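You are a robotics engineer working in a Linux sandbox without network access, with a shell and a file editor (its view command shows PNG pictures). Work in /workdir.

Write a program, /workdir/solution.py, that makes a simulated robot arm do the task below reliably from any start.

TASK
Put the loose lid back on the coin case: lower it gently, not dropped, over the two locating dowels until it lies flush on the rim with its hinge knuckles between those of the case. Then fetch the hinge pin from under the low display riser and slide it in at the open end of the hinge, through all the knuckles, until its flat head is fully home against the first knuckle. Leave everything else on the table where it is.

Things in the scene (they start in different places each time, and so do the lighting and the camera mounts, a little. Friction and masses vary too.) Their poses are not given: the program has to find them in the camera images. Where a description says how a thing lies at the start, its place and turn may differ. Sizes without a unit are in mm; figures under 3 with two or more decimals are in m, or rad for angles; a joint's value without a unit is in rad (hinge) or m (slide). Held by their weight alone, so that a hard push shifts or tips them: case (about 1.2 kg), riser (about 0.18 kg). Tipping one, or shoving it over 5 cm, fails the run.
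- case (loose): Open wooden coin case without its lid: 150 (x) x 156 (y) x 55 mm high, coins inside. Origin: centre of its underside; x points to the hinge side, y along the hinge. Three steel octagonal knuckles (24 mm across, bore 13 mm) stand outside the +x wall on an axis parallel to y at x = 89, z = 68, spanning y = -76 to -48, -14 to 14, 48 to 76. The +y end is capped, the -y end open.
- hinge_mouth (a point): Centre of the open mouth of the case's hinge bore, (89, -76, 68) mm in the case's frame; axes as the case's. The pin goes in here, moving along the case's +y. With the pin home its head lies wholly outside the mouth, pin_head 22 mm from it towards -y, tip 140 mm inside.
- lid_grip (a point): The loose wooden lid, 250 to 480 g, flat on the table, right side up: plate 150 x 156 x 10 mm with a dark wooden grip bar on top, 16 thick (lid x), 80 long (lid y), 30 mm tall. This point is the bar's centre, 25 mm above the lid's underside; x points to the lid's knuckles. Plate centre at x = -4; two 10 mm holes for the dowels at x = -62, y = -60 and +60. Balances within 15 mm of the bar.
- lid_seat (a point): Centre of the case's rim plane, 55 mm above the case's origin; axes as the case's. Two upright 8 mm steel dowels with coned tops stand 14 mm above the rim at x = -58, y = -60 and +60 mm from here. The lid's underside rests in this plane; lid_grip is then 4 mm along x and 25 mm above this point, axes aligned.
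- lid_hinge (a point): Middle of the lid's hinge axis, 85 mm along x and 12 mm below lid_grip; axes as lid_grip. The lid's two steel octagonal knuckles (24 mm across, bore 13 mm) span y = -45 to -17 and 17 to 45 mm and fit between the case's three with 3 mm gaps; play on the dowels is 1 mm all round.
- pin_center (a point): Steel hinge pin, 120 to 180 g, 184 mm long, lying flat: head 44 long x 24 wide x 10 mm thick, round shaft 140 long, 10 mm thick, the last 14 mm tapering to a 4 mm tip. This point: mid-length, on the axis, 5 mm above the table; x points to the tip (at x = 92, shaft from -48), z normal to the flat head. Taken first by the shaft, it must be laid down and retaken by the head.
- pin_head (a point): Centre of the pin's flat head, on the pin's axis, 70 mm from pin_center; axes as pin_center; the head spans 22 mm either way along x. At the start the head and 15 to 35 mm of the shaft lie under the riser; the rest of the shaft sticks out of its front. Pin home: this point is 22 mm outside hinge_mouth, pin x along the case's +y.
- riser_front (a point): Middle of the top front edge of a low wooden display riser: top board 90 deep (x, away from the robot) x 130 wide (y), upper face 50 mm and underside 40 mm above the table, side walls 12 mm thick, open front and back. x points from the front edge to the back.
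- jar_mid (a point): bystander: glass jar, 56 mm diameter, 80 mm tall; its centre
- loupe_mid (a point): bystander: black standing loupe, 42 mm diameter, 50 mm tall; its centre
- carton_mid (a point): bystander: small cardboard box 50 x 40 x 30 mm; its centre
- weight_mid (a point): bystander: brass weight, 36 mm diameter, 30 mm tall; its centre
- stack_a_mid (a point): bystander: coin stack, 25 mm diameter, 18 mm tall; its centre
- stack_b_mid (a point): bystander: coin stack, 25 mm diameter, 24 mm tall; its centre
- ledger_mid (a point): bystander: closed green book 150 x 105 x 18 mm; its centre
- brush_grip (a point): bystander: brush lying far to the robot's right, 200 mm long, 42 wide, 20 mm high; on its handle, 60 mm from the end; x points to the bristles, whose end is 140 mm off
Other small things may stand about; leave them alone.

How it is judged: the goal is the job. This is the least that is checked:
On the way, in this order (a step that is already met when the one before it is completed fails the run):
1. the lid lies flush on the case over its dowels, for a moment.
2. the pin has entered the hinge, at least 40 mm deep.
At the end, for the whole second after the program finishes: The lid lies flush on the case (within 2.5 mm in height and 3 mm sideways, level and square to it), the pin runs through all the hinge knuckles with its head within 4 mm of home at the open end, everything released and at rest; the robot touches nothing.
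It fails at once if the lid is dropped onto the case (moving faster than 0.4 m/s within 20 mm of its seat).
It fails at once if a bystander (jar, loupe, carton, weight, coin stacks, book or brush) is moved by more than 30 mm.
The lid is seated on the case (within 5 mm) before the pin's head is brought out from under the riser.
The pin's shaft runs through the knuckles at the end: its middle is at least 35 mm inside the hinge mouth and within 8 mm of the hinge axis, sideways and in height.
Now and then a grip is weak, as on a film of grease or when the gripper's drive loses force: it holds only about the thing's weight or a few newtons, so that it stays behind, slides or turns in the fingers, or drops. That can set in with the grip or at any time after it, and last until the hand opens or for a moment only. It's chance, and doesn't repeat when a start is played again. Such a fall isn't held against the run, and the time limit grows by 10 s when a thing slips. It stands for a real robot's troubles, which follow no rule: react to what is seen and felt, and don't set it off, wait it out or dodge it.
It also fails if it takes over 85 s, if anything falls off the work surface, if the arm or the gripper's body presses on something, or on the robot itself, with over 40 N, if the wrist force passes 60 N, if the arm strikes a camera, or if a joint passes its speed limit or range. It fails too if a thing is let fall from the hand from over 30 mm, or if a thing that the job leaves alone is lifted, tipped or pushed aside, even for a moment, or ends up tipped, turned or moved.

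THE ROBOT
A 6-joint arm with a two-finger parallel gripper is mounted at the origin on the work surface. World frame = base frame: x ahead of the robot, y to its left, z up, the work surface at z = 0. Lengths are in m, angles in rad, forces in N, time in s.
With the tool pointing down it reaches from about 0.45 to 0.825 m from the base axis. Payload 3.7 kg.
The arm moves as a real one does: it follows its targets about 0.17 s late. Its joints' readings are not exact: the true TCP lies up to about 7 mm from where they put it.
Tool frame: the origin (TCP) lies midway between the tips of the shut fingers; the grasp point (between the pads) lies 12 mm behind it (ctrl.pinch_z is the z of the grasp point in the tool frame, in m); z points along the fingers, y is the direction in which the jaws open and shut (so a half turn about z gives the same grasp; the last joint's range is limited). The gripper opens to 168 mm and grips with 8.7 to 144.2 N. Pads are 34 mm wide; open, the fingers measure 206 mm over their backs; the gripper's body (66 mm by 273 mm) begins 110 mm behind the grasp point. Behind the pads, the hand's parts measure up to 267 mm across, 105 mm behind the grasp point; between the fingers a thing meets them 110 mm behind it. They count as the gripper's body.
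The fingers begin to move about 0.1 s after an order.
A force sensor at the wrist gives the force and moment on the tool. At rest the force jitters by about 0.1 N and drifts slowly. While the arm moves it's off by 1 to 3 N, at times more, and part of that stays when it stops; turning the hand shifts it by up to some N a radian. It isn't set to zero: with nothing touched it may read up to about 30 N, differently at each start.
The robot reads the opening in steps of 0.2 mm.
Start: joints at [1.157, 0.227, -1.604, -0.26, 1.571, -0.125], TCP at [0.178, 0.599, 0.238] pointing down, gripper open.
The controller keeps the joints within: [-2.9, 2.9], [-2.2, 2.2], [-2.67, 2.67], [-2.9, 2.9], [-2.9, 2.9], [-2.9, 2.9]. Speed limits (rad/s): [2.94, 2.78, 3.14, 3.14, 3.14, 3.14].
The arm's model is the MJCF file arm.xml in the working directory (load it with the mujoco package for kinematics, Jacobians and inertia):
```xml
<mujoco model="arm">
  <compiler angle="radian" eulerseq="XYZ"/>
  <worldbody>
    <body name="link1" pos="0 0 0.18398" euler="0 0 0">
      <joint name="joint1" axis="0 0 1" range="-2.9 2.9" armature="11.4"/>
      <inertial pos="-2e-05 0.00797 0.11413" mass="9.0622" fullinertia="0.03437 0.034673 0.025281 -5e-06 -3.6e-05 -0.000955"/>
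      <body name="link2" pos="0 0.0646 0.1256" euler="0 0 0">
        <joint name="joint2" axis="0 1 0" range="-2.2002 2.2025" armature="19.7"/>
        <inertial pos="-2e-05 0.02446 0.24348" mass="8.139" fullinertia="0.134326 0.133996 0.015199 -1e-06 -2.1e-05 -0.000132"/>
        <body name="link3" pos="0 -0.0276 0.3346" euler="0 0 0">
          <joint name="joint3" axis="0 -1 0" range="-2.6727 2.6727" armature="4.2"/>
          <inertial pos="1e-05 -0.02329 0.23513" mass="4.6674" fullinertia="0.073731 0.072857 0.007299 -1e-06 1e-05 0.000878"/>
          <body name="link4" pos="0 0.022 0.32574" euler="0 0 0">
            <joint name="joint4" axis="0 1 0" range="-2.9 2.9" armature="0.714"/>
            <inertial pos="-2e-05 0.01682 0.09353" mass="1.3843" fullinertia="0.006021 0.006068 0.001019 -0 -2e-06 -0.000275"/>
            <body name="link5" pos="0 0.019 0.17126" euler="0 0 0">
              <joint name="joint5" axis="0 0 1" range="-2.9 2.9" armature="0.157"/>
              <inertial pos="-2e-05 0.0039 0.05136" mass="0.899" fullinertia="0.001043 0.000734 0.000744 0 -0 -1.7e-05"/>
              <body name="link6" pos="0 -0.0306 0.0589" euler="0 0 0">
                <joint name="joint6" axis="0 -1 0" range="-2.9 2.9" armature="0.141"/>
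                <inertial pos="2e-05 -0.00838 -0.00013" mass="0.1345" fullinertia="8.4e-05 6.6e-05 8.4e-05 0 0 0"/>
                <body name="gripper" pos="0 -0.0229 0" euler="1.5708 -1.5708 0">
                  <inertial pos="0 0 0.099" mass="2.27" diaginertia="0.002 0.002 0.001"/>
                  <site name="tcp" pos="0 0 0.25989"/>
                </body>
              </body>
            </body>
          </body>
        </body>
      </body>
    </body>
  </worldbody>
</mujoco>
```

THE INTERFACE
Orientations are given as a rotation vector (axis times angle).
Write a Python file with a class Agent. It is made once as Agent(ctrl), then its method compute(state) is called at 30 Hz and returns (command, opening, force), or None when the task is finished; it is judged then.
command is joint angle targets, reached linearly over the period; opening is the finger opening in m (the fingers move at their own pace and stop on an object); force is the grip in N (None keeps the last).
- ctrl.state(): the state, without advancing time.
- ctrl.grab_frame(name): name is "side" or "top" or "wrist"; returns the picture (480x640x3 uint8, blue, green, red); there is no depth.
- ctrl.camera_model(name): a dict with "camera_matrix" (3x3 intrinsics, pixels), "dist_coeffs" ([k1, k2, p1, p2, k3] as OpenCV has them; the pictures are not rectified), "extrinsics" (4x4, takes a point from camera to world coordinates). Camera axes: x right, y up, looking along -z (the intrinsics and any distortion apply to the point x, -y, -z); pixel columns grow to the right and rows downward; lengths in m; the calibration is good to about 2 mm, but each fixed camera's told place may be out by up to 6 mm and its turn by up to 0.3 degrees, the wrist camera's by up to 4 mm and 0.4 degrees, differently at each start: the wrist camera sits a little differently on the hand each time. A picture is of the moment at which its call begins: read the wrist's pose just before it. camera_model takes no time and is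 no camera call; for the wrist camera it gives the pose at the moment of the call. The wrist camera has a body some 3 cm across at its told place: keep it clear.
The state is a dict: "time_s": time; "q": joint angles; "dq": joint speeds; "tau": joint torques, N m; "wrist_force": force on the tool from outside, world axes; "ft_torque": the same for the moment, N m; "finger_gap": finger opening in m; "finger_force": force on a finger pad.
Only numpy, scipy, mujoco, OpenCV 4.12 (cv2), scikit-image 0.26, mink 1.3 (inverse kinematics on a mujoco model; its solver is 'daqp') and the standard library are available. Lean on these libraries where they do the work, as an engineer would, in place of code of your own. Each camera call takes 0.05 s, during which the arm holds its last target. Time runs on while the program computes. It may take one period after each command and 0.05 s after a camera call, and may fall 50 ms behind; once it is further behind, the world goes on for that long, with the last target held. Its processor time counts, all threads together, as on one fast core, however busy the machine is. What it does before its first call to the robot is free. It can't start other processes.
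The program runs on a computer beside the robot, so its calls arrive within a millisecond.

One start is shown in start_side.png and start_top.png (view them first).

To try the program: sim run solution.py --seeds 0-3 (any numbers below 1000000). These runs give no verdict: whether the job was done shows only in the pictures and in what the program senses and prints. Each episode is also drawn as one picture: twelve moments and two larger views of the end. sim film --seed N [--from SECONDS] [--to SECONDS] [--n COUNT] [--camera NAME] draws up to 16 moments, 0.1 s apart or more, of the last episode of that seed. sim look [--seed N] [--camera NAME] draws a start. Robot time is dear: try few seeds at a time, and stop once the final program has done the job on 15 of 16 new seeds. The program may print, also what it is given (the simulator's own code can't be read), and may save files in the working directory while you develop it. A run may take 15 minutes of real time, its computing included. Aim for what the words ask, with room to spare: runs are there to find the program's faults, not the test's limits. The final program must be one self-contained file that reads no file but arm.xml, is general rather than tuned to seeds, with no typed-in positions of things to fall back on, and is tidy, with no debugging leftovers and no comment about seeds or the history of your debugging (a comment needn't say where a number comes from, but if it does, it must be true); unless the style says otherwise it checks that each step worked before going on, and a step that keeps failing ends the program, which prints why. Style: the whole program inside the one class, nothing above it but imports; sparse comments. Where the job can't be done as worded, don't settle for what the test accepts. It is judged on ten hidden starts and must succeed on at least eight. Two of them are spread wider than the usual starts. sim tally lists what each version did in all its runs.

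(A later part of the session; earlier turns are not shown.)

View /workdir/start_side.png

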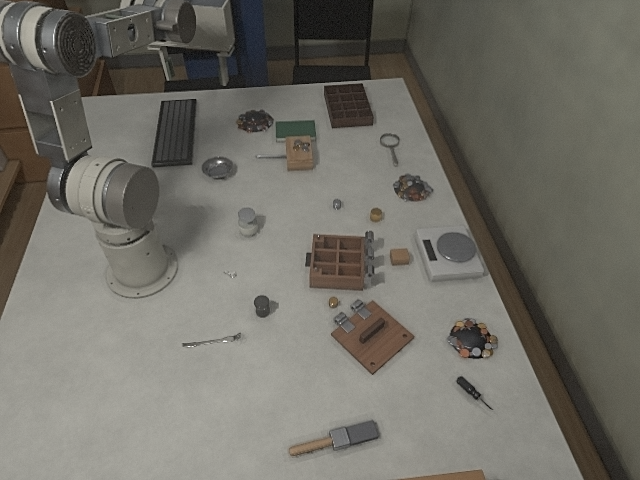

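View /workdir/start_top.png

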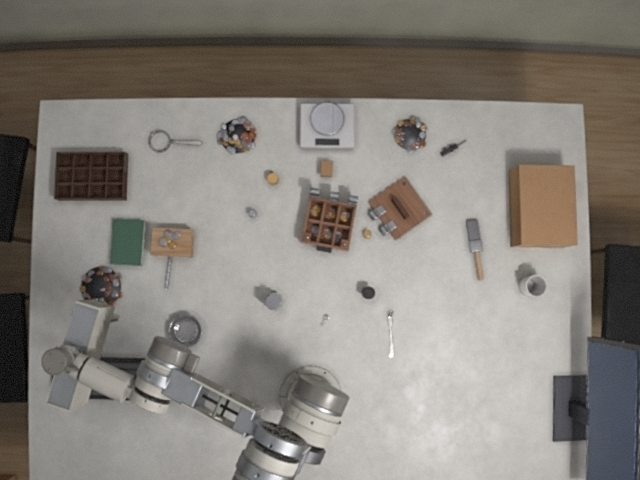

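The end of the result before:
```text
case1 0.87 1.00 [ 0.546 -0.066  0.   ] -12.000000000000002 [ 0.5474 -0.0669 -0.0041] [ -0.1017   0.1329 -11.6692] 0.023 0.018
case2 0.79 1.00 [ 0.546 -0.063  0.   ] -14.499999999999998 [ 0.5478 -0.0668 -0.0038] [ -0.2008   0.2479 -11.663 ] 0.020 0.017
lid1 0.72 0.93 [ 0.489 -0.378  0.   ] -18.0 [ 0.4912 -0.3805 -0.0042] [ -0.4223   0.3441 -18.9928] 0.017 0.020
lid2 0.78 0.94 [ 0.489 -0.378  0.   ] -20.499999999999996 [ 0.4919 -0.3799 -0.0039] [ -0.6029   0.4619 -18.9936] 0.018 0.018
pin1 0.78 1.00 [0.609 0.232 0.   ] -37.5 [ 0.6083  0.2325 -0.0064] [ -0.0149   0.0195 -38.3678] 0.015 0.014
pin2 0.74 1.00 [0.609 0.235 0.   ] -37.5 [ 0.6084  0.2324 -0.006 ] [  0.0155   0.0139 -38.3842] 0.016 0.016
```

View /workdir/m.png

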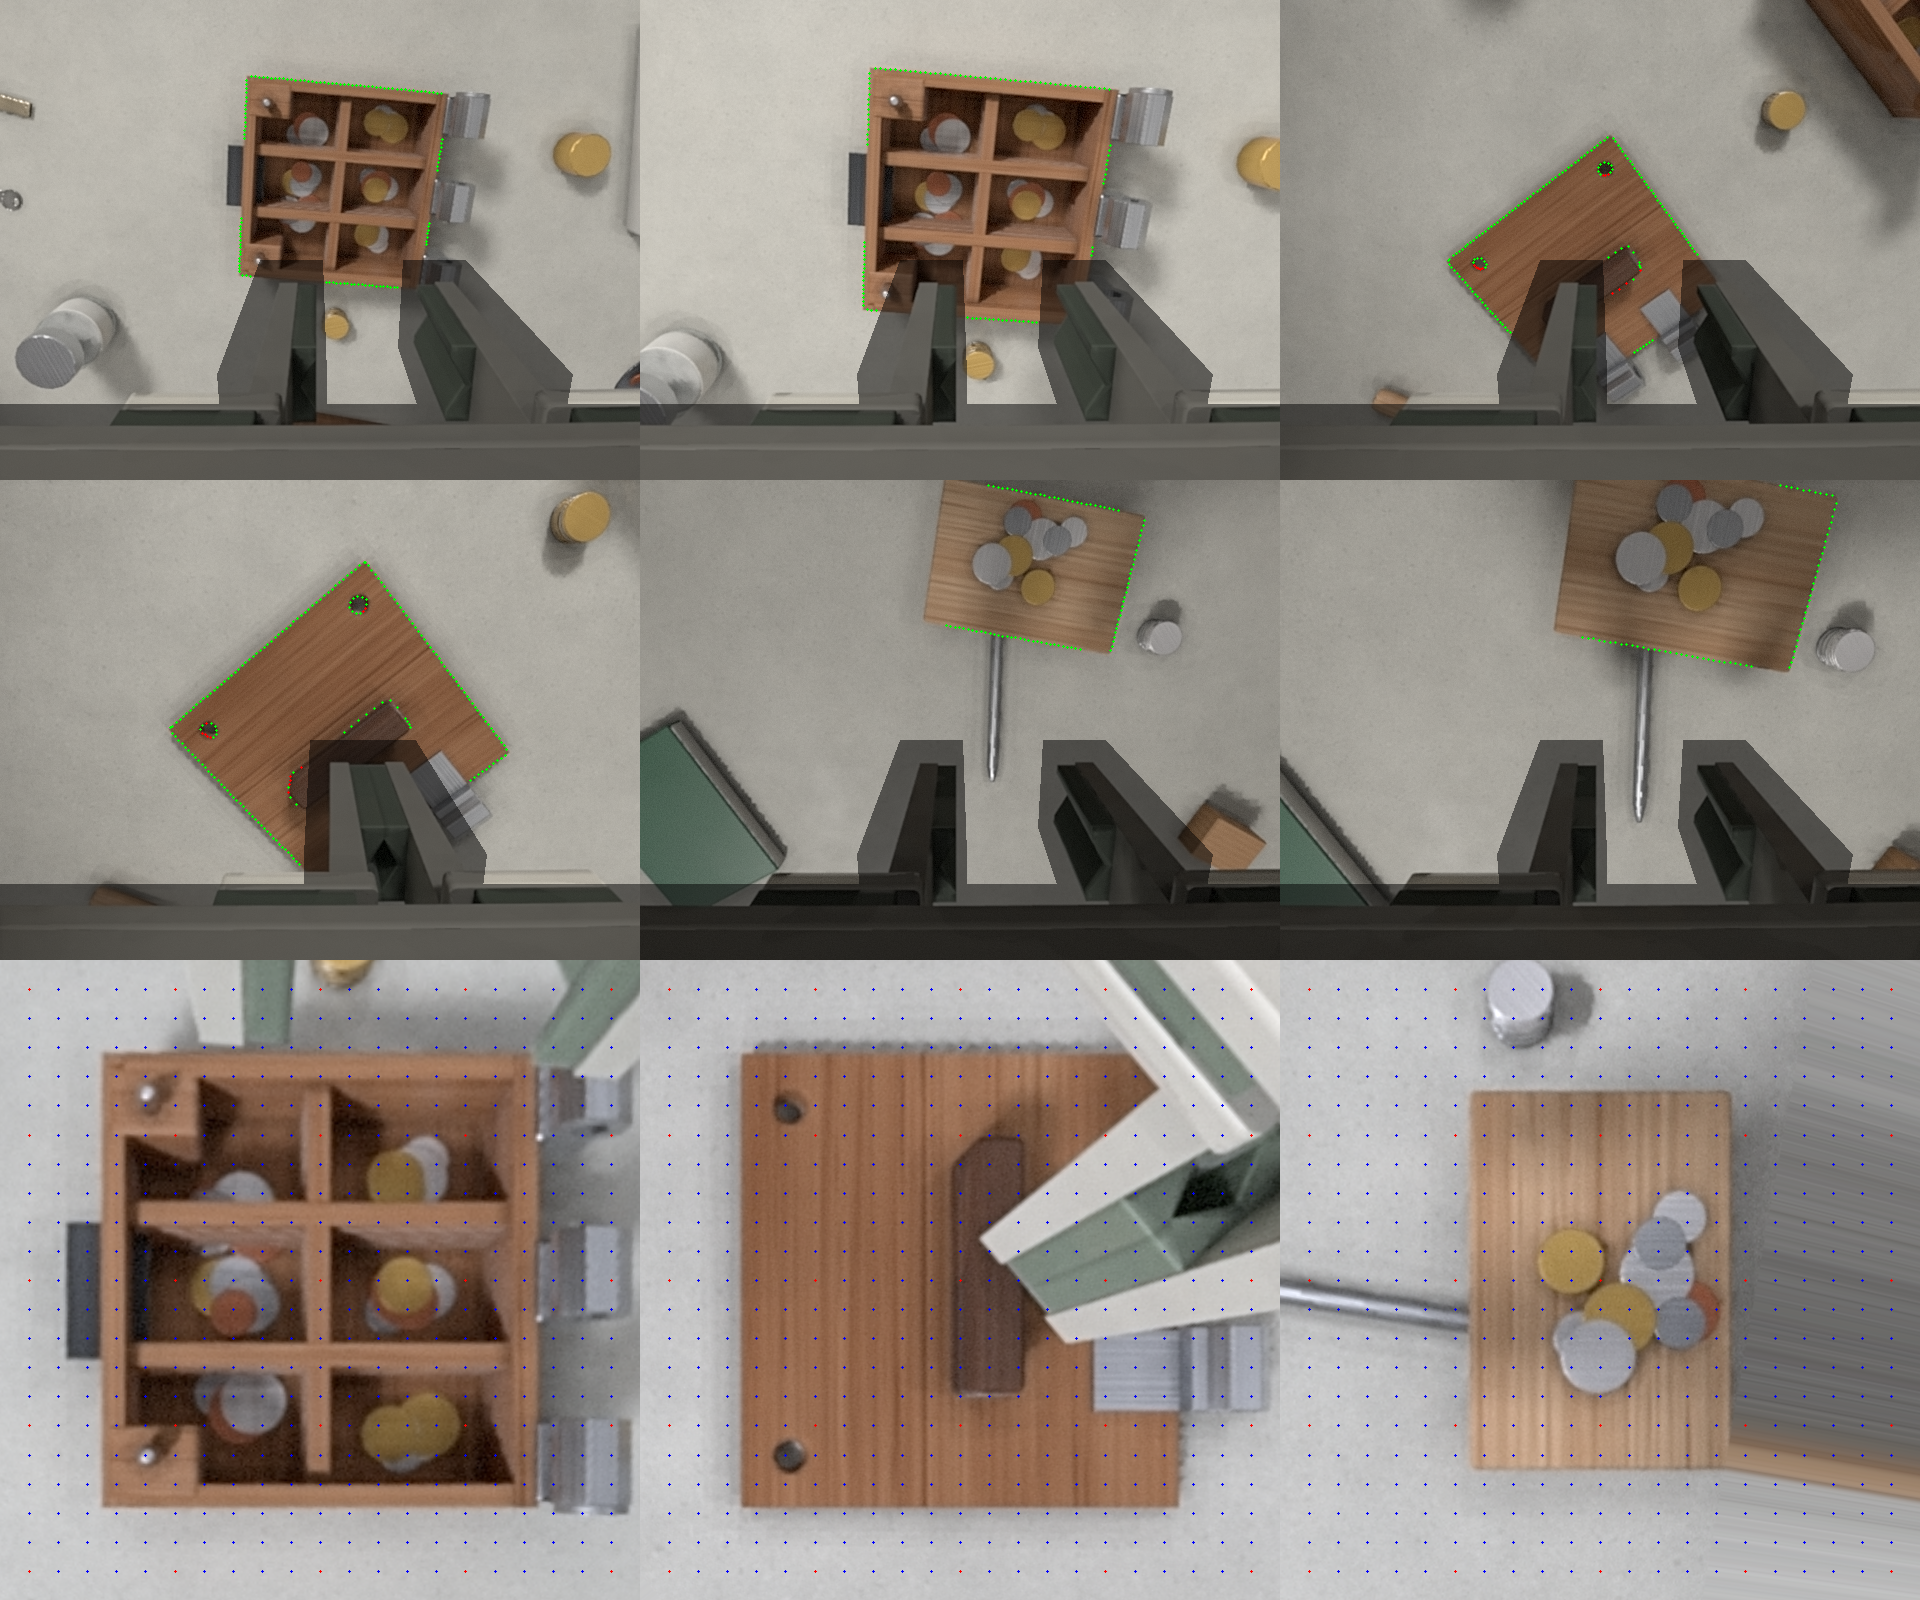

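```bash
cd /workdir; cat > solution.py <<'E'
import itertools

import cv2
import mink
import mujoco
import numpy as np
from scipy.optimize import least_squares
from scipy.spatial.transform import Rotation


class Agent:
    """Seats the lid on the coin case, then fetches the hinge pin and slides it home."""

    DT = 1 / 30
    CARRY = 0.125
    DOWN = np.diag([1.0, -1, -1, 1])
    UP = np.array([0.0, 0, 1])
    HEAD_GRIP = -0.077

    # Boxes in mm as (x0, x1, y0, y1, z0, z1), from the centre of each thing's underside.
    KNUCKLES = [(73, 102, y - 14, y + 14, 35, 81) for y in (-62, 0, 62)]
    LEAVES = [(46, 102, y - 14, y + 14, 0, 25) for y in (-31, 31)]
    LATCH = (-87, -73, -24, 24, 20, 58)
    BAR = (-4, 12, -40, 40, 10, 40)
    SOLIDS = {
        "case": ((-75, 75, -78, 78, 0, 55), KNUCKLES + [LATCH]),
        "lid": ((-75, 75, -78, 78, 0, 10), LEAVES + [BAR]),
        "riser": ((-45, 45, -65, 65, 40, 50), [(-43, 43, y - 4, y + 4, 0, 30) for y in (-57, 57)]),
    }
    # Plan views: their height, then rectangles in mm with their redness and darkness.
    PLANS = {
        "case": (0.055, [((-75, 75, -78, 78), 1.0, 0.4)]
                 + [((x - 31, x + 31, y - 21, y + 21), 0.9, 0.7) for x in (-35, 35) for y in (-49, 0, 49)]
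                 + [((-70, -42, y - 14, y + 14), 1.0, 0.4) for y in (-63, 63)]
                 + [((77, 101, y - 14, y + 14), 0.0, 0.25) for y in (-62, 0, 62)]
                 + [((-87, -75, -24, 24), 0.0, 0.7)]),
        "lid": (0.010, [((-75, 75, -78, 78), 1.0, 0.4), ((-6, 14, -40, 40), 0.8, 0.7)]
                + [((46, 101, y - 14, y + 14), 0.0, 0.25) for y in (-31, 31)]),
        "riser": (0.050, [((-45, 45, -65, 65), 0.8, 0.15), ((-18, 18, -22, 22), 0.4, 0.15)]),
    }

    class Setback(Exception):
        pass

    def __init__(self, ctrl):
        cv2.setNumThreads(1)
        self.ctrl = ctrl
        self.model = mujoco.MjModel.from_xml_path("arm.xml")
        self.data = mujoco.MjData(self.model)
        self.arm = mink.Configuration(self.model)
        self.task = mink.FrameTask("tcp", "site", position_cost=1.0, orientation_cost=0.5)
        self.limits = [mink.ConfigurationLimit(self.model, min_distance_from_limits=0.02)]
        self.state = ctrl.state()
        self.arm.update(self.state["q"])
        self.goal = self.tool()
        self.park = self.down(self.goal[:3, 3], self.yaw(self.goal))
        self.opening, self.grip = 0.1, 40.0
        self.width = None
        self.forces = []
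        self.mount = np.eye(4)
        self.calibrated = False
        self.case = self.lid = self.riser = self.pin = self.hinge = None
        self.steps = self.job()

    def compute(self, state):
        self.state = state
        self.forces.append(np.r_[state["wrist_force"], state["ft_torque"]])
        try:
            next(self.steps)
        except StopIteration:
            return None
        return self.arm.q, self.opening, self.grip

    def say(self, text):
        print(f"{self.state['time_s']:5.1f} s  {text}")

    # ---- geometry

    @staticmethod
    def pose(p=(0, 0, 0), yaw=0.0, turn=(0, 0, 0)):
        T = np.eye(4)
        T[:3, :3] = Rotation.from_rotvec([0, 0, yaw]).as_matrix() @ Rotation.from_rotvec(turn).as_matrix()
        T[:3, 3] = p
        return T

    @staticmethod
    def apply(T, points):
        return np.asarray(points, float) @ T[:3, :3].T + T[:3, 3]

    @staticmethod
    def yaw(T):
        return np.arctan2(T[1, 0], T[0, 0])

    @staticmethod
    def tilt(T):
        return np.arccos(min(abs(T[2, 2]), 1.0))

    @staticmethod
    def wrap(angle):
        return (angle + np.pi) % (2 * np.pi) - np.pi

    @staticmethod
    def apart(A, B):
        return np.linalg.norm(A[:3, 3] - B[:3, 3]), Rotation.from_matrix(A[:3, :3].T @ B[:3, :3]).magnitude()

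    def down(self, p, yaw):
        return self.pose(p, yaw) @ self.DOWN

    def level(self, T):
        return self.pose(T[:3, 3], self.yaw(T))

    def raised(self, T, dz):
        return self.pose((0, 0, dz)) @ T

    def twist(self, T):
        return self.wrap(self.yaw(T) - np.arctan2(T[1, 3], T[0, 3]))

    # ---- vision

    def look(self, camera="wrist"):
        self.state = self.ctrl.state()
        model, tool = self.ctrl.camera_model(camera), self.tool()
        return self.make_view(self.ctrl.grab_frame(camera), model, tool if camera == "wrist" else None,
                              self.state["finger_gap"])

    def make_view(self, image, model, tool, gap):
        camera = model["extrinsics"]
        if tool is not None:
            camera = tool @ self.mount @ np.linalg.inv(tool) @ camera
        clear = np.ones(image.shape[:2], np.uint8)
        view = dict(K=model["camera_matrix"], dist=np.ravel(model["dist_coeffs"]), eye=camera[:3, 3],
                    to_cam=np.linalg.inv(camera @ self.DOWN), tool=tool, clear=clear)
        if tool is not None:
            for side in (-1, 1):
                across = side * (gap / 2 - 0.005), side * (gap / 2 + 0.026)
                self.blank(view, tool, (-0.024, 0.024), across, (-0.1, 0.004))
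            clear[int(self.project(view, self.apply(tool, [(0.018, 0, -0.097)]))[0, 1]):] = 0
        pixels = image[::6, ::6][clear[::6, ::6] > 0].astype(np.float32)
        greyness = np.ptp(pixels, axis=1) / (pixels.max(axis=1) + 1)
        grey = pixels[greyness <= max(0.2, np.percentile(greyness, 10))]
        white = np.median(grey[grey.sum(axis=1) >= np.median(grey.sum(axis=1))], axis=0)
        view["image"] = image.astype(np.float32) / white
        return view

    def blank(self, view, frame, *spans):
        outline = self.project(view, self.apply(frame, list(itertools.product(*spans))))
        cv2.fillConvexPoly(view["clear"], cv2.convexHull(outline.astype(np.int32)), 0)

    def project(self, view, points):
        p = self.apply(view["to_cam"], points)
        xy = p[..., :2] / np.maximum(p[..., 2:], 0.01)
        r2 = np.minimum((xy ** 2).sum(-1, keepdims=True), 1.0)
        k1, k2, p1, p2, k3 = view["dist"]
        xy = xy * (1 + r2 * (k1 + r2 * (k2 + r2 * k3)) + 2 * (xy @ [[p2], [p1]])) + r2 * [p2, p1]
        return xy * np.diag(view["K"])[:2] + view["K"][:2, 2]

    @staticmethod
    def sample(image, uv, border=cv2.BORDER_REPLICATE):
        return cv2.remap(image, uv.astype(np.float32), None, cv2.INTER_LINEAR, borderMode=border)

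    def rectify(self, view, frame, half, step):
        """The plane z = 0 of frame as a picture (columns along x, rows along y), and where it is seen."""
        nx, ny = np.round(np.array(half) / step).astype(int)
        x, y = np.meshgrid(np.arange(-nx, nx + 1) * step, np.arange(-ny, ny + 1) * step)
        uv = self.project(view, self.apply(frame, np.dstack([x, y, 0 * x])))
        zoom = np.linalg.norm(uv[ny, nx + 1] - uv[ny, nx])
        image = cv2.GaussianBlur(view["image"], (0, 0), 0.4 * zoom) if zoom > 1.5 else view["image"]
        return self.sample(image, uv), self.sample(view["clear"], uv, cv2.BORDER_CONSTANT) > 0

    @staticmethod
    def turned(picture, yaw):
        n = len(picture)
        return cv2.warpAffine(picture, cv2.getRotationMatrix2D((n // 2, n // 2), -np.degrees(yaw), 1), (n, n))

    def search(self, view, name, centre, half, yaws, step):
        """Correlate a wooden thing's plan view with the picture. Returns its pose and the score."""
        height, parts = self.PLANS[name]
        n = int((0.085 if name == "riser" else 0.115) / step)
        mm = (np.arange(5 * (2 * n + 1)) - 5 * n - 2) * step * 200
        plan = np.zeros((len(mm), len(mm), 2), np.float32)
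        for (x0, x1, y0, y1), red, dark in parts:
            plan[np.ix_((mm > y0) & (mm < y1), (mm > x0) & (mm < x1))] = red, dark
        plan = cv2.resize(plan, (2 * n + 1, 2 * n + 1), interpolation=cv2.INTER_AREA)
        patch, seen = self.rectify(view, self.pose(centre + height * self.UP), np.array(half) + n * step, step)
        blue, _, red = cv2.split(patch)
        feature = np.clip(np.dstack([(red - blue) / (red + blue + 0.05) / 0.3, 1 - patch.mean(2)]), 0, 1)
        feature[~seen] = 0
        sharpen = lambda f: f - 0.6 * cv2.GaussianBlur(f, (0, 0), 0.012 / step)
        feature, plan = sharpen(feature), sharpen(plan)
        best = (-1.0, None, None)
        for yaw in yaws:
            scores = cv2.matchTemplate(feature, self.turned(plan, yaw), cv2.TM_CCOEFF_NORMED)
            _, score, _, at = cv2.minMaxLoc(scores)
            if score > best[0]:
                best = score, (np.array(at) - np.array(scores.shape[::-1]) // 2) * step, yaw
        return self.pose(centre + np.r_[best[1], 0], best[2]), best[0]

    @staticmethod
    def silhouette(box, eye):
        """Points on the outline of a box seen from eye, and the directions that lead out of the outline."""
        lo, hi = np.reshape(box, (3, 2)).T / 1000
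        points, outward = [], []
        for along, axis in enumerate(np.eye(3)):
            a, b = (along + 1) % 3, (along + 2) % 3
            for sa, sb in itertools.product((-1, 1), repeat=2):
                corner = np.zeros(3)
                corner[a], corner[b] = (hi if sa > 0 else lo)[a], (hi if sb > 0 else lo)[b]
                if (sa * (eye - corner)[a] > 0) != (sb * (eye - corner)[b] > 0):
                    out = np.cross(axis, eye - corner)
                    out *= np.sign(out @ (corner - (lo + hi) / 2)) / np.linalg.norm(out)
                    run = np.arange(lo[along] + 0.003, hi[along] - 0.002, 0.003)
                    points.append(corner + np.outer(run, axis))
                    outward.append(np.tile(out, (len(run), 1)))
        return np.vstack(points), np.vstack(outward)

    @staticmethod
    def crosses(box, eye, points):
        lo, hi = np.reshape(box, (3, 2)).T / 1000
        ray = points - eye + 1e-9
        t = np.stack([(lo - 0.002 - eye) / ray, (hi + 0.002 - eye) / ray])
        return t.min(0).max(1) < t.max(0).min(1)

    def wood_edges(self, name, eye):
        """Model points where the redness steps, and the directions in which it falls."""
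        body, others = self.SOLIDS[name]
        points, falls = self.silhouette(body, eye)
        keep = ~np.any([self.crosses(box, eye, points) for box in others], axis=0)
        points, falls = points[keep], falls[keep]
        if name == "lid":
            bar, out = self.silhouette(self.BAR, eye)
            ring = np.array([(np.cos(a), np.sin(a), 0) for a in np.arange(12) * np.pi / 6])
            holes = [0.005 * ring + (-0.058, y, 0.010) for y in (-0.06, 0.06)]
            points, falls = np.vstack([points, bar[::2], *holes]), np.vstack([falls, -out[::2], -ring, -ring])
        return points, falls

    def fit(self, view, name, T, lean=0.004, reaches=(14, 7, 3, 3)):
        """Refine T on the picture's edges; lean is the tilt expected. Returns T and the share of edges met."""
        wood = cv2.GaussianBlur(view["image"][..., 2] - view["image"][..., 0], (0, 0), 0.8)
        weights = 1 / np.array([0.05, 0.05, 0.006 + 0.1 * lean, lean, lean, 0.5])
        moved = lambda x: T @ self.pose(x[:3], 0, x[3:])
        x = np.zeros(6)
        for reach in reaches:
            now = moved(x)
            points, falls = self.wood_edges(name, self.apply(np.linalg.inv(now), view["eye"]))
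            uv = self.project(view, self.apply(now, points))
            normal = self.project(view, self.apply(now, points + 0.001 * falls)) - uv
            normal /= np.linalg.norm(normal, axis=1, keepdims=True)
            steps = np.arange(-reach - 2, reach + 3)
            rays = uv[:, None] + steps[:, None] * normal[:, None]
            seen = self.sample(view["clear"], rays, cv2.BORDER_CONSTANT).all(1)
            if seen.sum() < 30:
                return T, 0.0
            points, uv, normal = points[seen], uv[seen], normal[seen]
            drop = -np.gradient(self.sample(wood, rays[seen]), axis=1)
            at = np.argmax((drop * np.exp(-0.5 * (steps / reach) ** 2))[:, 2:-2], axis=1) + 2
            before, peak, after = (drop[np.arange(len(at)), at + k] for k in (-1, 0, 1))
            found = steps[at] + np.clip(0.5 * (after - before) / np.maximum(2 * peak - before - after, 1e-6), -1, 1)
            strong = peak > 0.015
            target = uv + found[:, None] * normal
            miss = lambda x: ((self.project(view, self.apply(moved(x), points)) - target) * normal).sum(1)
            cauchy = lambda r: np.sign(r) * np.sqrt(np.log1p((6 * r / reach) ** 2))
            x = least_squares(lambda x: np.r_[cauchy(miss(x)[strong]), weights * x], x, method="lm",
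                              x_scale=0.001, ftol=1e-3, max_nfev=60).x
        return moved(x), np.mean(strong & (abs(miss(x)) < 1.2))

    def locate(self, view, name, guess):
        yaws = self.yaw(guess) + np.radians(np.arange(-12, 13, 3))
        rough, _ = self.search(view, name, guess[:3, 3], (0.036, 0.036), yaws, 0.003)
        return self.fit(view, name, rough)

    @staticmethod
    def contrast(patch, seen, step):
        """How much each spot differs from the surface around it, from 0 to 1."""
        small = np.clip(patch * 160, 0, 255).astype(np.uint8)
        small[~seen] = np.median(small[seen], axis=0) if seen.any() else 0
        ground = cv2.medianBlur(small, int(0.035 / step) * 2 + 1).astype(np.float32) + 1
        return np.clip((np.abs(small / ground - 1).max(2) - 0.04) / 0.12, 0, 1).astype(np.float32)

    def find_pin(self, view, guess, half, turn, step):
        """Match the pin's outline within half (m) and turn (rad) of guess. Returns its pose and the score."""
        n = int(0.105 / step)
        x, y = np.meshgrid(*[np.arange(-n, n + 1) * step * 1000] * 2)
        width = np.where(x < -48, 12, np.interp(x, [78, 92], [5, 2]))
        outside = np.maximum(abs(y) - width, abs(x) - 92)
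        inner = np.clip(0.5 - outside / (step * 1000), 0, 1)
        ring = (1 - inner) * (outside < 10)
        kernel = (inner / inner.sum() - ring / ring.sum()).astype(np.float32)
        patch, seen = self.rectify(view, guess, np.array(half) + n * step, step)
        feature = (self.contrast(patch, seen, step) - 0.5) * seen
        best = (-1.0, None, None)
        for yaw in np.linspace(-turn, turn, 2 * int(turn * 0.05 / step) + 3):
            scores = cv2.matchTemplate(feature, self.turned(kernel, yaw), cv2.TM_CCORR)
            _, score, _, at = cv2.minMaxLoc(scores)
            if score > best[0]:
                best = score, (np.array(at) - np.array(scores.shape[::-1]) // 2) * step, yaw
        return guess @ self.pose((*best[1], 0), best[2]), best[0]

    def locate_pin(self, view, guess, half, turn):
        rough, _ = self.find_pin(view, guess, half, turn, 0.002)
        return self.find_pin(view, rough, (0.008, 0.004), 0.03, 0.0008)

    def survey(self):
        """Rough places of the things, and a map of the free table, from the top camera."""
        view = self.look("top")
        centre, half = np.array([0.58, 0, 0]), (0.28, 0.6)
        patch, _ = self.rectify(view, self.pose(centre + 0.01 * self.UP), np.array(half) + 0.1, 0.004)
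        found = {}
        for name, yaws in (("lid", np.arange(0, 360, 8)), ("case", np.arange(-66, 67, 6)),
                           ("riser", np.arange(-77, 78, 7))):
            found[name], score = self.search(view, name, centre, half, np.radians(yaws), 0.005)
            self.say(f"{name} {score:.2f} {found[name][:3,3]} {np.degrees(self.yaw(found[name])):.0f}")
            if score < 0.4:
                raise self.Setback(f"the top camera does not show the {name}")
            self.blank(view, found[name], (-0.078, 0.078), (-0.08, 0.08), (self.PLANS[name][0],))
        self.lid, self.case, self.riser = found["lid"], found["case"], found["riser"]
        smooth = cv2.GaussianBlur(patch, (0, 0), 1.0)
        busy = (cv2.morphologyEx(smooth.mean(2), cv2.MORPH_GRADIENT, np.ones((3, 3))) > 0.07)
        busy = (busy | (np.ptp(smooth, axis=2) > 0.1)).astype(np.uint8)
        self.map_corner = centre[:2] - np.array(half) - 0.1
        vacated = self.apply(self.lid, [(-.087, -.09, 0), (.087, -.09, 0), (.112, -.055, 0), (.112, .055, 0),
                                        (.087, .09, 0), (-.087, .09, 0)])
        cv2.fillConvexPoly(busy, np.round((vacated[:, :2] - self.map_corner) / 0.004).astype(np.int32), 0)
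        self.room = cv2.distanceTransform(1 - busy, cv2.DIST_L2, 5) * 0.004

    def clearance(self, points):
        return self.sample(self.room, (points[..., :2] - self.map_corner) / 0.004, cv2.BORDER_CONSTANT)

    def free_spot(self):
        """Where to lay the pin: with room for the fingers, and near the start of its way into the hinge."""
        start = self.hinge @ self.pose((-0.11, 0, 0))
        x, y, turn = (a.ravel() for a in np.meshgrid(np.arange(0.3, 0.8, 0.015), np.arange(-0.55, 0.55, 0.015),
                                                     np.radians(np.arange(-90, 46, 22.5))))
        yaw = self.yaw(start) + turn
        run = np.linspace(-0.09, 0.09, 13)
        axis = np.dstack([x[:, None] + np.outer(np.cos(yaw), run), y[:, None] + np.outer(np.sin(yaw), run)])
        room = (self.clearance(axis) + np.where(run > 0.03, 0.025, 0)).min(1)
        radius = np.linalg.norm(axis[:, :8], axis=2)
        twist = self.wrap(yaw - np.arctan2(y, x))
        cost = np.hypot(x - start[0, 3], y - start[1, 3]) + 0.08 * abs(turn) - 25 * np.minimum(room, 0.06)
        cost[(radius.min(1) < 0.46) | (radius.max(1) > 0.78) | (abs(twist) > 2.3)] = np.inf
        k = np.argmin(cost)
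        self.say(f"spot {x[k]:.3f} {y[k]:.3f} {np.degrees(yaw[k]):.0f} room {room[k]:.3f}")
        if room[k] < 0.035:
            raise self.Setback("there is no free place to lay the pin")
        return self.pose((x[k], y[k], 0.005), yaw[k])

    # ---- motion

    def tool(self):
        self.data.qpos[:] = self.state["q"]
        mujoco.mj_kinematics(self.model, self.data)
        T = np.eye(4)
        T[:3, :3], T[:3, 3] = self.data.site("tcp").xmat.reshape(3, 3), self.data.site("tcp").xpos
        return T

    def wrench(self, count):
        return np.mean(self.forces[-count:], axis=0)

    def steer(self, T):
        self.goal, before = T, self.arm.q
        self.task.set_target(mink.SE3.from_matrix(T))
        for _ in range(2):
            speed = mink.solve_ik(self.arm, [self.task], self.DT, "daqp", damping=1e-6, limits=self.limits)
            self.arm.integrate_inplace(speed, self.DT)
        step = self.arm.q - before
        self.arm.update(before + step / max(1.0, np.abs(step).max() / (2.4 * self.DT)))
        yield
        if self.width and self.state["finger_gap"] < self.width - 0.004:
            self.width = None
            raise self.Setback("it slipped out of the fingers")

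    def wait(self, seconds):
        for _ in range(round(seconds / self.DT)):
            yield from self.steer(self.goal)

    def move(self, T, speed=0.2, arc=False, settle=0.0):
        """Go to T in a straight line or on an arc round the base, never turning the hand through its stop."""
        ends = []
        for E in (self.goal, T):
            lean = Rotation.from_matrix((np.linalg.inv(self.level(E)) @ E @ self.DOWN)[:3, :3]).as_rotvec()
            ends.append(np.r_[E[:3, 3], np.hypot(*E[:2, 3]), np.arctan2(E[1, 3], E[0, 3]), self.twist(E), lean])
        change = ends[1] - ends[0]
        length = np.linalg.norm(change[:3])
        ticks = int(max(length / speed, np.sqrt(length / speed) * 0.8, np.abs(change[4:]).max() / 1.15) / self.DT) + 3
        zero = self.wrench(3)
        for u in np.arange(1, ticks + 1) / ticks:
            x, y, z, radius, bearing, twist, *lean = ends[0] + change * u ** 3 * (10 - 15 * u + 6 * u * u)
            if arc:
                x, y = radius * np.cos(bearing), radius * np.sin(bearing)
            yield from self.steer(self.pose((x, y, z), np.arctan2(y, x) + twist, lean) @ self.DOWN)
            if np.linalg.norm((self.wrench(1) - zero)[:3]) > 22:
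                yield from self.steer(self.tool())
                raise self.Setback("the hand met something on its way")
        yield from self.wait(settle)

    def rise(self, height=CARRY, speed=0.2, settle=0.0):
        yield from self.move(self.raised(self.goal, max(height - self.goal[2, 3], 0)), speed, settle=settle)

    def travel(self, T, speed=0.35, settle=0.45):
        if self.goal[2, 3] < self.CARRY - 0.005:
            yield from self.rise()
        yield from self.move(T, speed, arc=True, settle=settle)

    def overlook(self, p, yaw, height, ahead=0.055):
        """Bring the point p into the wrist camera's view and take a picture."""
        xy = p[:2] - ahead * np.array([np.cos(yaw), np.sin(yaw)])
        xy *= np.clip(np.linalg.norm(xy), 0.43, 0.82) / np.linalg.norm(xy)
        yield from self.travel(self.down((*xy, height), yaw))
        return self.look()

    def feel(self, way, expected, extra, limit, fast=0.03, give=0.0):
        """Creep along way until the force against it passes limit, yielding to side forces at give (m/s per N).
        Returns how far beyond the expected distance that came, or None."""
        zero, line, start = self.wrench(4), self.goal.copy(), self.goal[:3, 3].copy()
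        across = np.eye(3) - np.outer(way, way)
        trim, sent, speed = np.zeros(3), 0.0, 0.0
        while (gone := (self.tool()[:3, 3] - start) @ way) < expected + extra and sent < expected + extra + 0.005:
            force = (self.wrench(2) - zero)[:3]
            if -force @ way > limit:
                yield from self.steer(self.pose(way * gone + trim) @ line)
                return gone - expected
            side = across @ force
            push = np.linalg.norm(side)
            if give and push > 2.0:
                line[:3, 3] += side * min(give * (push - 2.0), 0.006) / push * self.DT
            else:
                trim = np.clip(trim + 0.06 * across @ (line[:3, 3] - self.tool()[:3, 3]), -0.002, 0.002)
            speed = min(speed + 0.1 * self.DT, np.clip(3 * (expected - 0.003 - sent), 0.008, fast))
            sent += speed * self.DT
            yield from self.steer(self.pose(way * sent + trim) @ line)
        yield from self.steer(self.pose(way * gone + trim) @ line)
        return None

    def fingers(self, opening):
        self.opening = opening
        gaps = []
        while len(gaps) < 8 or (abs(gaps[-1] - gaps[-4]) > 0.0005 and len(gaps) < 45):
            yield from self.steer(self.goal)
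            gaps.append(self.state["finger_gap"])
        return gaps[-1]

    def release(self, margin=0.014):
        self.width = None
        yield from self.fingers(self.state["finger_gap"] + margin)

    def clasp(self, width, grip):
        self.grip = grip
        gap = yield from self.fingers(0.0)
        self.say(f"gap {gap:.4f}")
        if abs(gap - width) > 0.003:
            raise self.Setback(f"the fingers closed to {gap * 1000:.0f} mm, not {width * 1000:.0f}")
        self.width = gap

    def touch_down(self, T, doubt):
        """Lower the open fingers to T until their tips touch, then ease off. Returns the pose at the touch."""
        way = T[:3, 2]
        yield from self.move(self.pose(-way * doubt) @ T, 0.15, settle=0.35)
        late = yield from self.feel(way, doubt, doubt + 0.003, 5.0, fast=0.01)
        if late is None:
            raise self.Setback("the fingertips found no surface")
        self.say(f"touch late {late * 1000:.1f}")
        touched = self.pose(way * late) @ T
        yield from self.move(self.pose(-way * 0.0012) @ touched)
        return touched

    # ---- the lid

    def seat_lid(self):
        side = min((1, -1), key=lambda s: abs(self.twist(self.lid @ self.pose(yaw=s * np.pi / 2))) - 0.5 * s)
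        hold = self.pose((0.004, 0, 0.010), side * np.pi / 2) @ self.DOWN
        self.opening = 0.11
        view = yield from self.overlook(self.case[:3, 3], self.yaw(self.case @ hold), 0.17)
        case, share = self.locate(view, "case", self.case)
        self.say(f"case {share:.2f} {case[:3,3]} {np.degrees(self.yaw(case)):.2f}")
        if share < 0.6:
            raise self.Setback("the wrist camera does not show the case")
        self.map_corner = self.map_corner + (case - self.case)[:2, 3]
        self.case = self.level(case)
        view = yield from self.overlook(self.lid[:3, 3], self.yaw(self.lid @ hold), self.CARRY)
        lid, share = self.locate(view, "lid", self.lid)
        self.say(f"lid {share:.2f} {lid[:3,3]} {np.degrees(self.yaw(lid)):.2f}")
        if share < 0.6:
            raise self.Setback("the wrist camera does not show the lid")
        self.lid = self.level(lid)
        self.opening = 0.04
        yield from self.move(self.raised(self.lid @ hold, 0.06))
        touched = yield from self.touch_down(self.lid @ hold, 0.008)
        yield from self.clasp(0.016, 70.0)
        held = self.calibrate(hold, touched)
        yield from self.rise(speed=0.15, settle=0.3)
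        held = self.lid_in_hand(self.look(), held)
        seat = self.raised(self.case, 0.055)
        yield from self.travel(self.raised(seat, 0.055) @ np.linalg.inv(held) @ self.pose((-0.065, 0, 0)), 0.25)
        view = self.look()
        held = self.lid_in_hand(view, held)
        self.blank(view, view["tool"] @ held, (-0.08, 0.105), (-0.082, 0.082), (0, 0.012))
        case, share = self.fit(view, "case", self.case, reaches=(20, 10, 5, 3, 3))
        self.say(f"case {share:.2f} {case[:3,3]} {np.degrees(self.yaw(case)):.2f}")
        if share > 0.6:
            self.case = self.level(case)
        seat = self.raised(self.case, 0.055)
        yield from self.move(self.raised(seat, 0.045) @ np.linalg.inv(held), 0.15)
        yield from self.move(self.raised(seat, 0.027) @ np.linalg.inv(held), 0.1, settle=0.35)
        late = yield from self.feel(-self.UP, 0.027, 0.005, 9.0, fast=0.02, give=0.001)
        self.say(f"seat late {late}")
        yield from self.wait(0.2)
        yield from self.release()
        self.opening = 0.06
        yield from self.rise(0.13)
        self.opening = 0.11
        view = yield from self.overlook(seat[:3, 3], self.yaw(seat @ hold), 0.17)
        lid, share = self.fit(view, "lid", seat, 0.05)
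        self.say(f"seated {share:.2f} {(np.linalg.inv(seat) @ lid)[:3, 3]} {np.degrees(self.apart(seat, lid)[1]):.2f}")
        if side < 0:
            view = yield from self.overlook(seat[:3, 3], self.yaw(seat) + np.pi / 2, 0.17)
        lid, share = self.fit(view, "lid", seat, reaches=(20, 10, 5, 3, 3))
        self.say(f"hinge {share:.2f} {(np.linalg.inv(seat) @ lid)[:3, 3]} {np.degrees(self.apart(seat, lid)[1]):.2f}")
        self.lid = self.level(lid)
        self.hinge = self.lid @ self.pose((0.089, -0.076, 0.013), np.pi / 2)

    def calibrate(self, hold, touched):
        """The gripped bar shows where the jaws' middle plane lies, and the touch how deep the fingertips are."""
        view = self.look()
        lid, share = self.fit(view, "lid", self.lid)
        held = np.linalg.inv(view["tool"]) @ lid
        grasp = held @ hold
        depth = (np.linalg.inv(view["tool"]) @ touched)[2, 3]
        fix = self.pose(yaw=-self.yaw(grasp))
        fix[1:3, 3] = np.array([0, depth]) - (fix @ grasp)[1:3, 3]
        self.say(f"mount {share:.2f} {fix[:3,3]} {np.degrees(self.yaw(fix)):.2f}")
        self.mount = fix @ self.mount
        self.lean = np.linalg.inv(self.level(lid)) @ lid
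        return fix @ held @ np.linalg.inv(self.lean)

    def lid_in_hand(self, view, held):
        lid, share = self.fit(view, "lid", view["tool"] @ held @ self.lean, 0.05)
        now = np.linalg.inv(view["tool"]) @ lid @ np.linalg.inv(self.lean)
        self.say(f"held {share:.2f} {(now - held)[:3, 3]} {np.degrees(self.apart(now, held)[1]):.2f}")
        return held

    # ---- the pin

    def fetch_pin(self):
        self.opening = 0.11
        front = self.apply(self.riser, (-0.045, 0, 0))
        view = yield from self.overlook(front, self.yaw(self.riser), 0.14, ahead=0.07)
        riser, share = self.locate(view, "riser", self.riser)
        self.say(f"riser {share:.2f} {riser[:3,3]} {np.degrees(self.yaw(riser)):.2f}")
        self.riser = self.level(riser)
        self.blank(view, self.riser, (-0.047, 0.047), (-0.067, 0.067), (0, 0.05))
        pin, score = self.locate_pin(view, self.riser @ self.pose((-0.068, 0, 0.005), np.pi), (0.025, 0.04), 0.4)
        local = np.linalg.inv(self.riser) @ pin
        self.say(f"pin {score:.2f} {local[:3,3]} {np.degrees(self.yaw(local)):.2f}")
        edge = (-0.045 - local[0, 3]) / local[0, 0]
        along = edge + 0.034
        grasp = pin @ self.pose((along, 0, -0.005), np.pi) @ self.DOWN
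        self.opening = 0.024
        yield from self.move(self.raised(grasp, 0.09))
        touched = yield from self.touch_down(grasp, 0.006)
        yield from self.clasp(0.010, 70.0)
        yield from self.move(self.raised(self.goal, 0.008), 0.1)
        yield from self.move(self.pose(pin[:3, 0] * (edge + 0.092 + 0.014)) @ self.goal, 0.1, settle=0.1)
        yield from self.rise(speed=0.15)
        self.look()
        spot = self.free_spot()
        place = spot @ self.pose((along, 0, -0.004), np.pi) @ self.DOWN
        if abs(self.twist(place)) > 2.6:
            self.say("twist!")
        yield from self.travel(self.raised(place, self.CARRY), 0.25, settle=0.0)
        yield from self.move(self.raised(place, 0.012), 0.15, settle=0.35)
        late = yield from self.feel(-self.UP, 0.012, 0.012, 5.0, fast=0.012)
        self.say(f"laid late {late}")
        yield from self.wait(0.15)
        self.pin = self.raised(spot, late * -1 + 0.0002)
        yield from self.release()

    def insert_pin(self):
        yield from self.rise(0.08)
        self.opening = 0.08
        view = yield from self.overlook(self.pin[:3, 3], self.yaw(self.pin), self.CARRY, ahead=0.05)
        pin, score = self.locate_pin(view, self.pin, (0.02, 0.02), 0.15)
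        self.say(f"pin {score:.2f} {(np.linalg.inv(self.pin) @ pin)[:3,3]} {np.degrees(self.apart(pin, self.pin)[1]):.2f}")
        grasp = pin @ self.pose((self.HEAD_GRIP, 0, -0.005)) @ self.DOWN
        self.opening = 0.038
        yield from self.move(self.raised(grasp, 0.09))
        touched = yield from self.touch_down(grasp, 0.005)
        yield from self.clasp(0.024, 100.0)
        self.look()
        tool = self.tool()
        held = self.DOWN @ self.pose(((pin - tool)[:3, 3] @ pin[:3, 0], 0, touched[2, 3] + 0.005 - tool[2, 3]))
        self.say(f"held {held[:3, 3]}")
        yield from self.rise(speed=0.15, settle=0.3)
        self.look()
        start = self.hinge @ self.pose((-0.092 - 0.01, 0, 0)) @ np.linalg.inv(held)
        yield from self.travel(self.raised(start, self.CARRY - start[2, 3]), 0.25, settle=0.0)
        yield from self.move(start, 0.12, settle=0.4)
        self.look()
        late = yield from self.feel(self.hinge[:3, 0], 0.15, 0.004, 6.0, fast=0.03, give=0.001)
        self.say(f"home late {late}")
        yield from self.wait(0.2)
        self.look()
        yield from self.release()
        yield from self.move(self.pose(-0.006 * self.hinge[:3, 0]) @ self.goal, 0.1)
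        yield from self.rise()
        self.opening = 0.11
        view = yield from self.overlook(self.hinge[:3, 3], self.yaw(self.hinge), 0.14, ahead=0.06)
        lid, share = self.fit(view, "lid", self.lid)
        self.say(f"end {share:.2f} {(np.linalg.inv(self.lid) @ lid)[:3, 3]} {np.degrees(self.apart(self.lid, lid)[1]):.2f}")

    def job(self):
        try:
            self.survey()
            yield from self.seat_lid()
            yield from self.fetch_pin()
            yield from self.insert_pin()
        except self.Setback as why:
            self.say(f"stopped: {why}")
E
cat > hook.py <<'E'


import pickle, time
np.set_printoptions(precision=4, suppress=True, linewidth=200)
Base = Agent
class Agent(Base):
    def __init__(self, ctrl):
        self.shots = []; self.log = []; self.notes = []
        super().__init__(ctrl)
        self.tag = '%04d' % (int(abs(ctrl.camera_model('top')['extrinsics'][0, 3]) * 1e7) % 10000)
        print('TAG', self.tag)
    def make_view(self, image, model, tool, gap):
        v = super().make_view(image, model, tool, gap)
        self.shots.append(dict(im=image, cm=model, T=tool, gap=gap, mount=self.mount.copy(), t=self.state['time_s'],
            known={k: getattr(self, k, None) for k in ('case', 'lid', 'riser', 'pin', 'hinge')}))
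        return v
    def compute(self, state):
        try:
            r = super().compute(state)
        except Exception:
            import traceback; print(traceback.format_exc()); r = None
        self.log.append(np.r_[state['time_s'], self.goal[:3, 3], self.tool()[:3, 3], state['wrist_force'], state['ft_torque'], state['finger_gap'], state['finger_force'], state['q']])
        if r is None or (state['time_s'] > 84 and len(self.log) % 60 == 0):
            pickle.dump((self.shots, np.array(self.log)), open(f'd/{self.tag}.pkl', 'wb'))
        return r
E
cat > r.sh <<'E'
#!/bin/bash
cat solution.py hook.py $2 > dev.py; sim run dev.py --seeds $1
E
chmod +x r.sh
cat > t1.py <<'E'
import pickle,time,cv2,numpy as np,sys
from solution import *
np.set_printoptions(precision=3,suppress=True,linewidth=200)
sh={s['name']:s for s in pickle.load(open('d/p1.pkl','rb'))[0]}
class C:
    def state(s): return sh['top']['st']
    def camera_model(s,n): return sh['top']['cm']
    def grab_frame(s,n): return im
A=Agent(C()); out=[]; A.say=lambda t: print(t[:11],end=' | ')
for i in eval(sys.argv[1]):
    im=cv2.imread(f'pics/look_{i}.png'); t=time.process_time()
    A.survey(); A.hinge=A.case@A.pose((.089,-.076,.068),np.pi/2); sp=A.free_spot(); print(i,'%.2f'%(time.process_time()-t), A.clearance(A.apply(sp,[[(-.09,0,0),(0,0,0),(.09,0,0)]])))
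    v=A.look('top')
    ys,xs=np.nonzero(A.room==0); uv=A.project(v,np.c_[xs*.004+A.map_corner[0],ys*.004+A.map_corner[1],0*xs+.01]).astype(int); im[uv[:,1].clip(0,479),uv[:,0].clip(0,639),1]=200
    for T,z,col in ((A.case,.055,(0,0,255)),(A.lid,.01,(0,0,0)),(A.riser,.05,(255,0,0)),(sp@A.pose((-.09,0,0)),0,(255,0,255))):
        uv=A.project(v,A.apply(T,[(0,0,z),(.12 if z else .18,0,z)])).astype(int); cv2.arrowedLine(im,tuple(uv[0]),tuple(uv[1]),col,1)
    out.append(im[130:330,110:500])
cv2.imwrite('m.png',np.vstack([np.hstack(out[r*5:r*5+5]) for r in range(len(out)//5)]))
E
OMP_NUM_THREADS=1 python t1.py 'list(range(1,7))+list(range(8,32))'
```

View /workdir/m.png

```text
lid 0.90 [  | case 0.77 [ | riser 0.56  | spot 0.555  | 1 0.40 [[0.07  0.07  0.048]]
lid 0.89 [  | case 0.80 [ | riser 0.71  | spot 0.615  | 2 0.39 [[0.068 0.073 0.049]]
lid 0.89 [  | case 0.76 [ | riser 0.59  | spot 0.420  | 3 0.39 [[0.065 0.076 0.039]]
lid 0.85 [  | case 0.68 [ | riser 0.51  | spot 0.690  | 4 0.39 [[0.089 0.067 0.046]]
lid 0.87 [  | case 0.75 [ | riser 0.72  | spot 0.690  | 5 0.39 [[0.082 0.06  0.043]]
lid 0.88 [0 | case 0.75 [ | riser 0.65  | spot 0.525  | 6 0.39 [[0.071 0.084 0.039]]
lid 0.88 [0 | case 0.75 [ | riser 0.68  | spot 0.450  | 8 0.39 [[0.083 0.081 0.039]]
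lid 0.87 [  | case 0.70 [ | riser 0.54  | spot 0.585  | 9 0.39 [[0.081 0.102 0.036]]
lid 0.87 [0 | case 0.71 [ | riser 0.62  | spot 0.405  | 10 0.39 [[0.098 0.076 0.042]]
lid 0.86 [0 | case 0.74 [ | riser 0.68  | spot 0.675  | 11 0.39 [[0.095 0.08  0.041]]
lid 0.88 [  | case 0.78 [ | riser 0.64  | spot 0.660  | 12 0.39 [[0.11  0.061 0.052]]
lid 0.89 [0 | case 0.76 [ | riser 0.68  | spot 0.540  | 13 0.39 [[0.081 0.099 0.041]]
lid 0.84 [  | case 0.76 [ | riser 0.62  | spot 0.630  | 14 0.40 [[0.101 0.091 0.039]]
lid 0.87 [  | case 0.76 [ | riser 0.56  | spot 0.615  | 15 0.41 [[0.07  0.09  0.047]]
lid 0.88 [0 | case 0.71 [ | riser 0.58  | spot 0.375  | 16 0.41 [[0.102 0.065 0.062]]
lid 0.87 [0 | case 0.70 [ | riser 0.53  | spot 0.675  | 17 0.42 [[0.083 0.071 0.044]]
lid 0.90 [0 | case 0.75 [ | riser 0.65  | spot 0.705  | 18 0.42 [[0.07  0.071 0.065]]
lid 0.85 [0 | case 0.79 [ | riser 0.72  | spot 0.390  | 19 0.41 [[0.092 0.072 0.038]]
lid 0.87 [0 | case 0.74 [ | riser 0.58  | spot 0.480  | 20 0.41 [[0.091 0.076 0.051]]
lid 0.86 [  | case 0.76 [ | riser 0.63  | spot 0.690  | 21 0.41 [[0.096 0.114 0.036]]
lid 0.90 [0 | case 0.71 [ | riser 0.62  | spot 0.705  | 22 0.40 [[0.064 0.101 0.037]]
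lid 0.87 [0 | case 0.76 [ | riser 0.65  | spot 0.435  | 23 0.40 [[0.075 0.078 0.036]]
lid 0.85 [0 | case 0.70 [ | riser 0.58  | spot 0.705  | 24 0.39 [[0.072 0.086 0.039]]
lid 0.80 [  | case 0.71 [ | riser 0.54  | spot 0.525  | 25 0.39 [[0.075 0.081 0.042]]
lid 0.89 [  | case 0.73 [ | riser 0.49  | spot 0.420  | 26 0.41 [[0.092 0.065 0.049]]
lid 0.88 [  | case 0.68 [ | riser 0.54  | spot 0.660  | 27 0.41 [[0.098 0.128 0.037]]
lid 0.91 [0 | case 0.80 [ | riser 0.71  | spot 0.600  | 28 0.39 [[0.065 0.089 0.036]]
lid 0.87 [  | case 0.77 [ | riser 0.61  | spot 0.570  | 29 0.39 [[0.068 0.064 0.049]]
lid 0.84 [  | case 0.69 [ | riser 0.53  | spot 0.675  | 30 0.39 [[0.097 0.121 0.047]]
lid 0.87 [  | case 0.76 [ | riser 0.56  | spot 0.405  | 31 0.39 [[0.067 0.123 0.042]]
```

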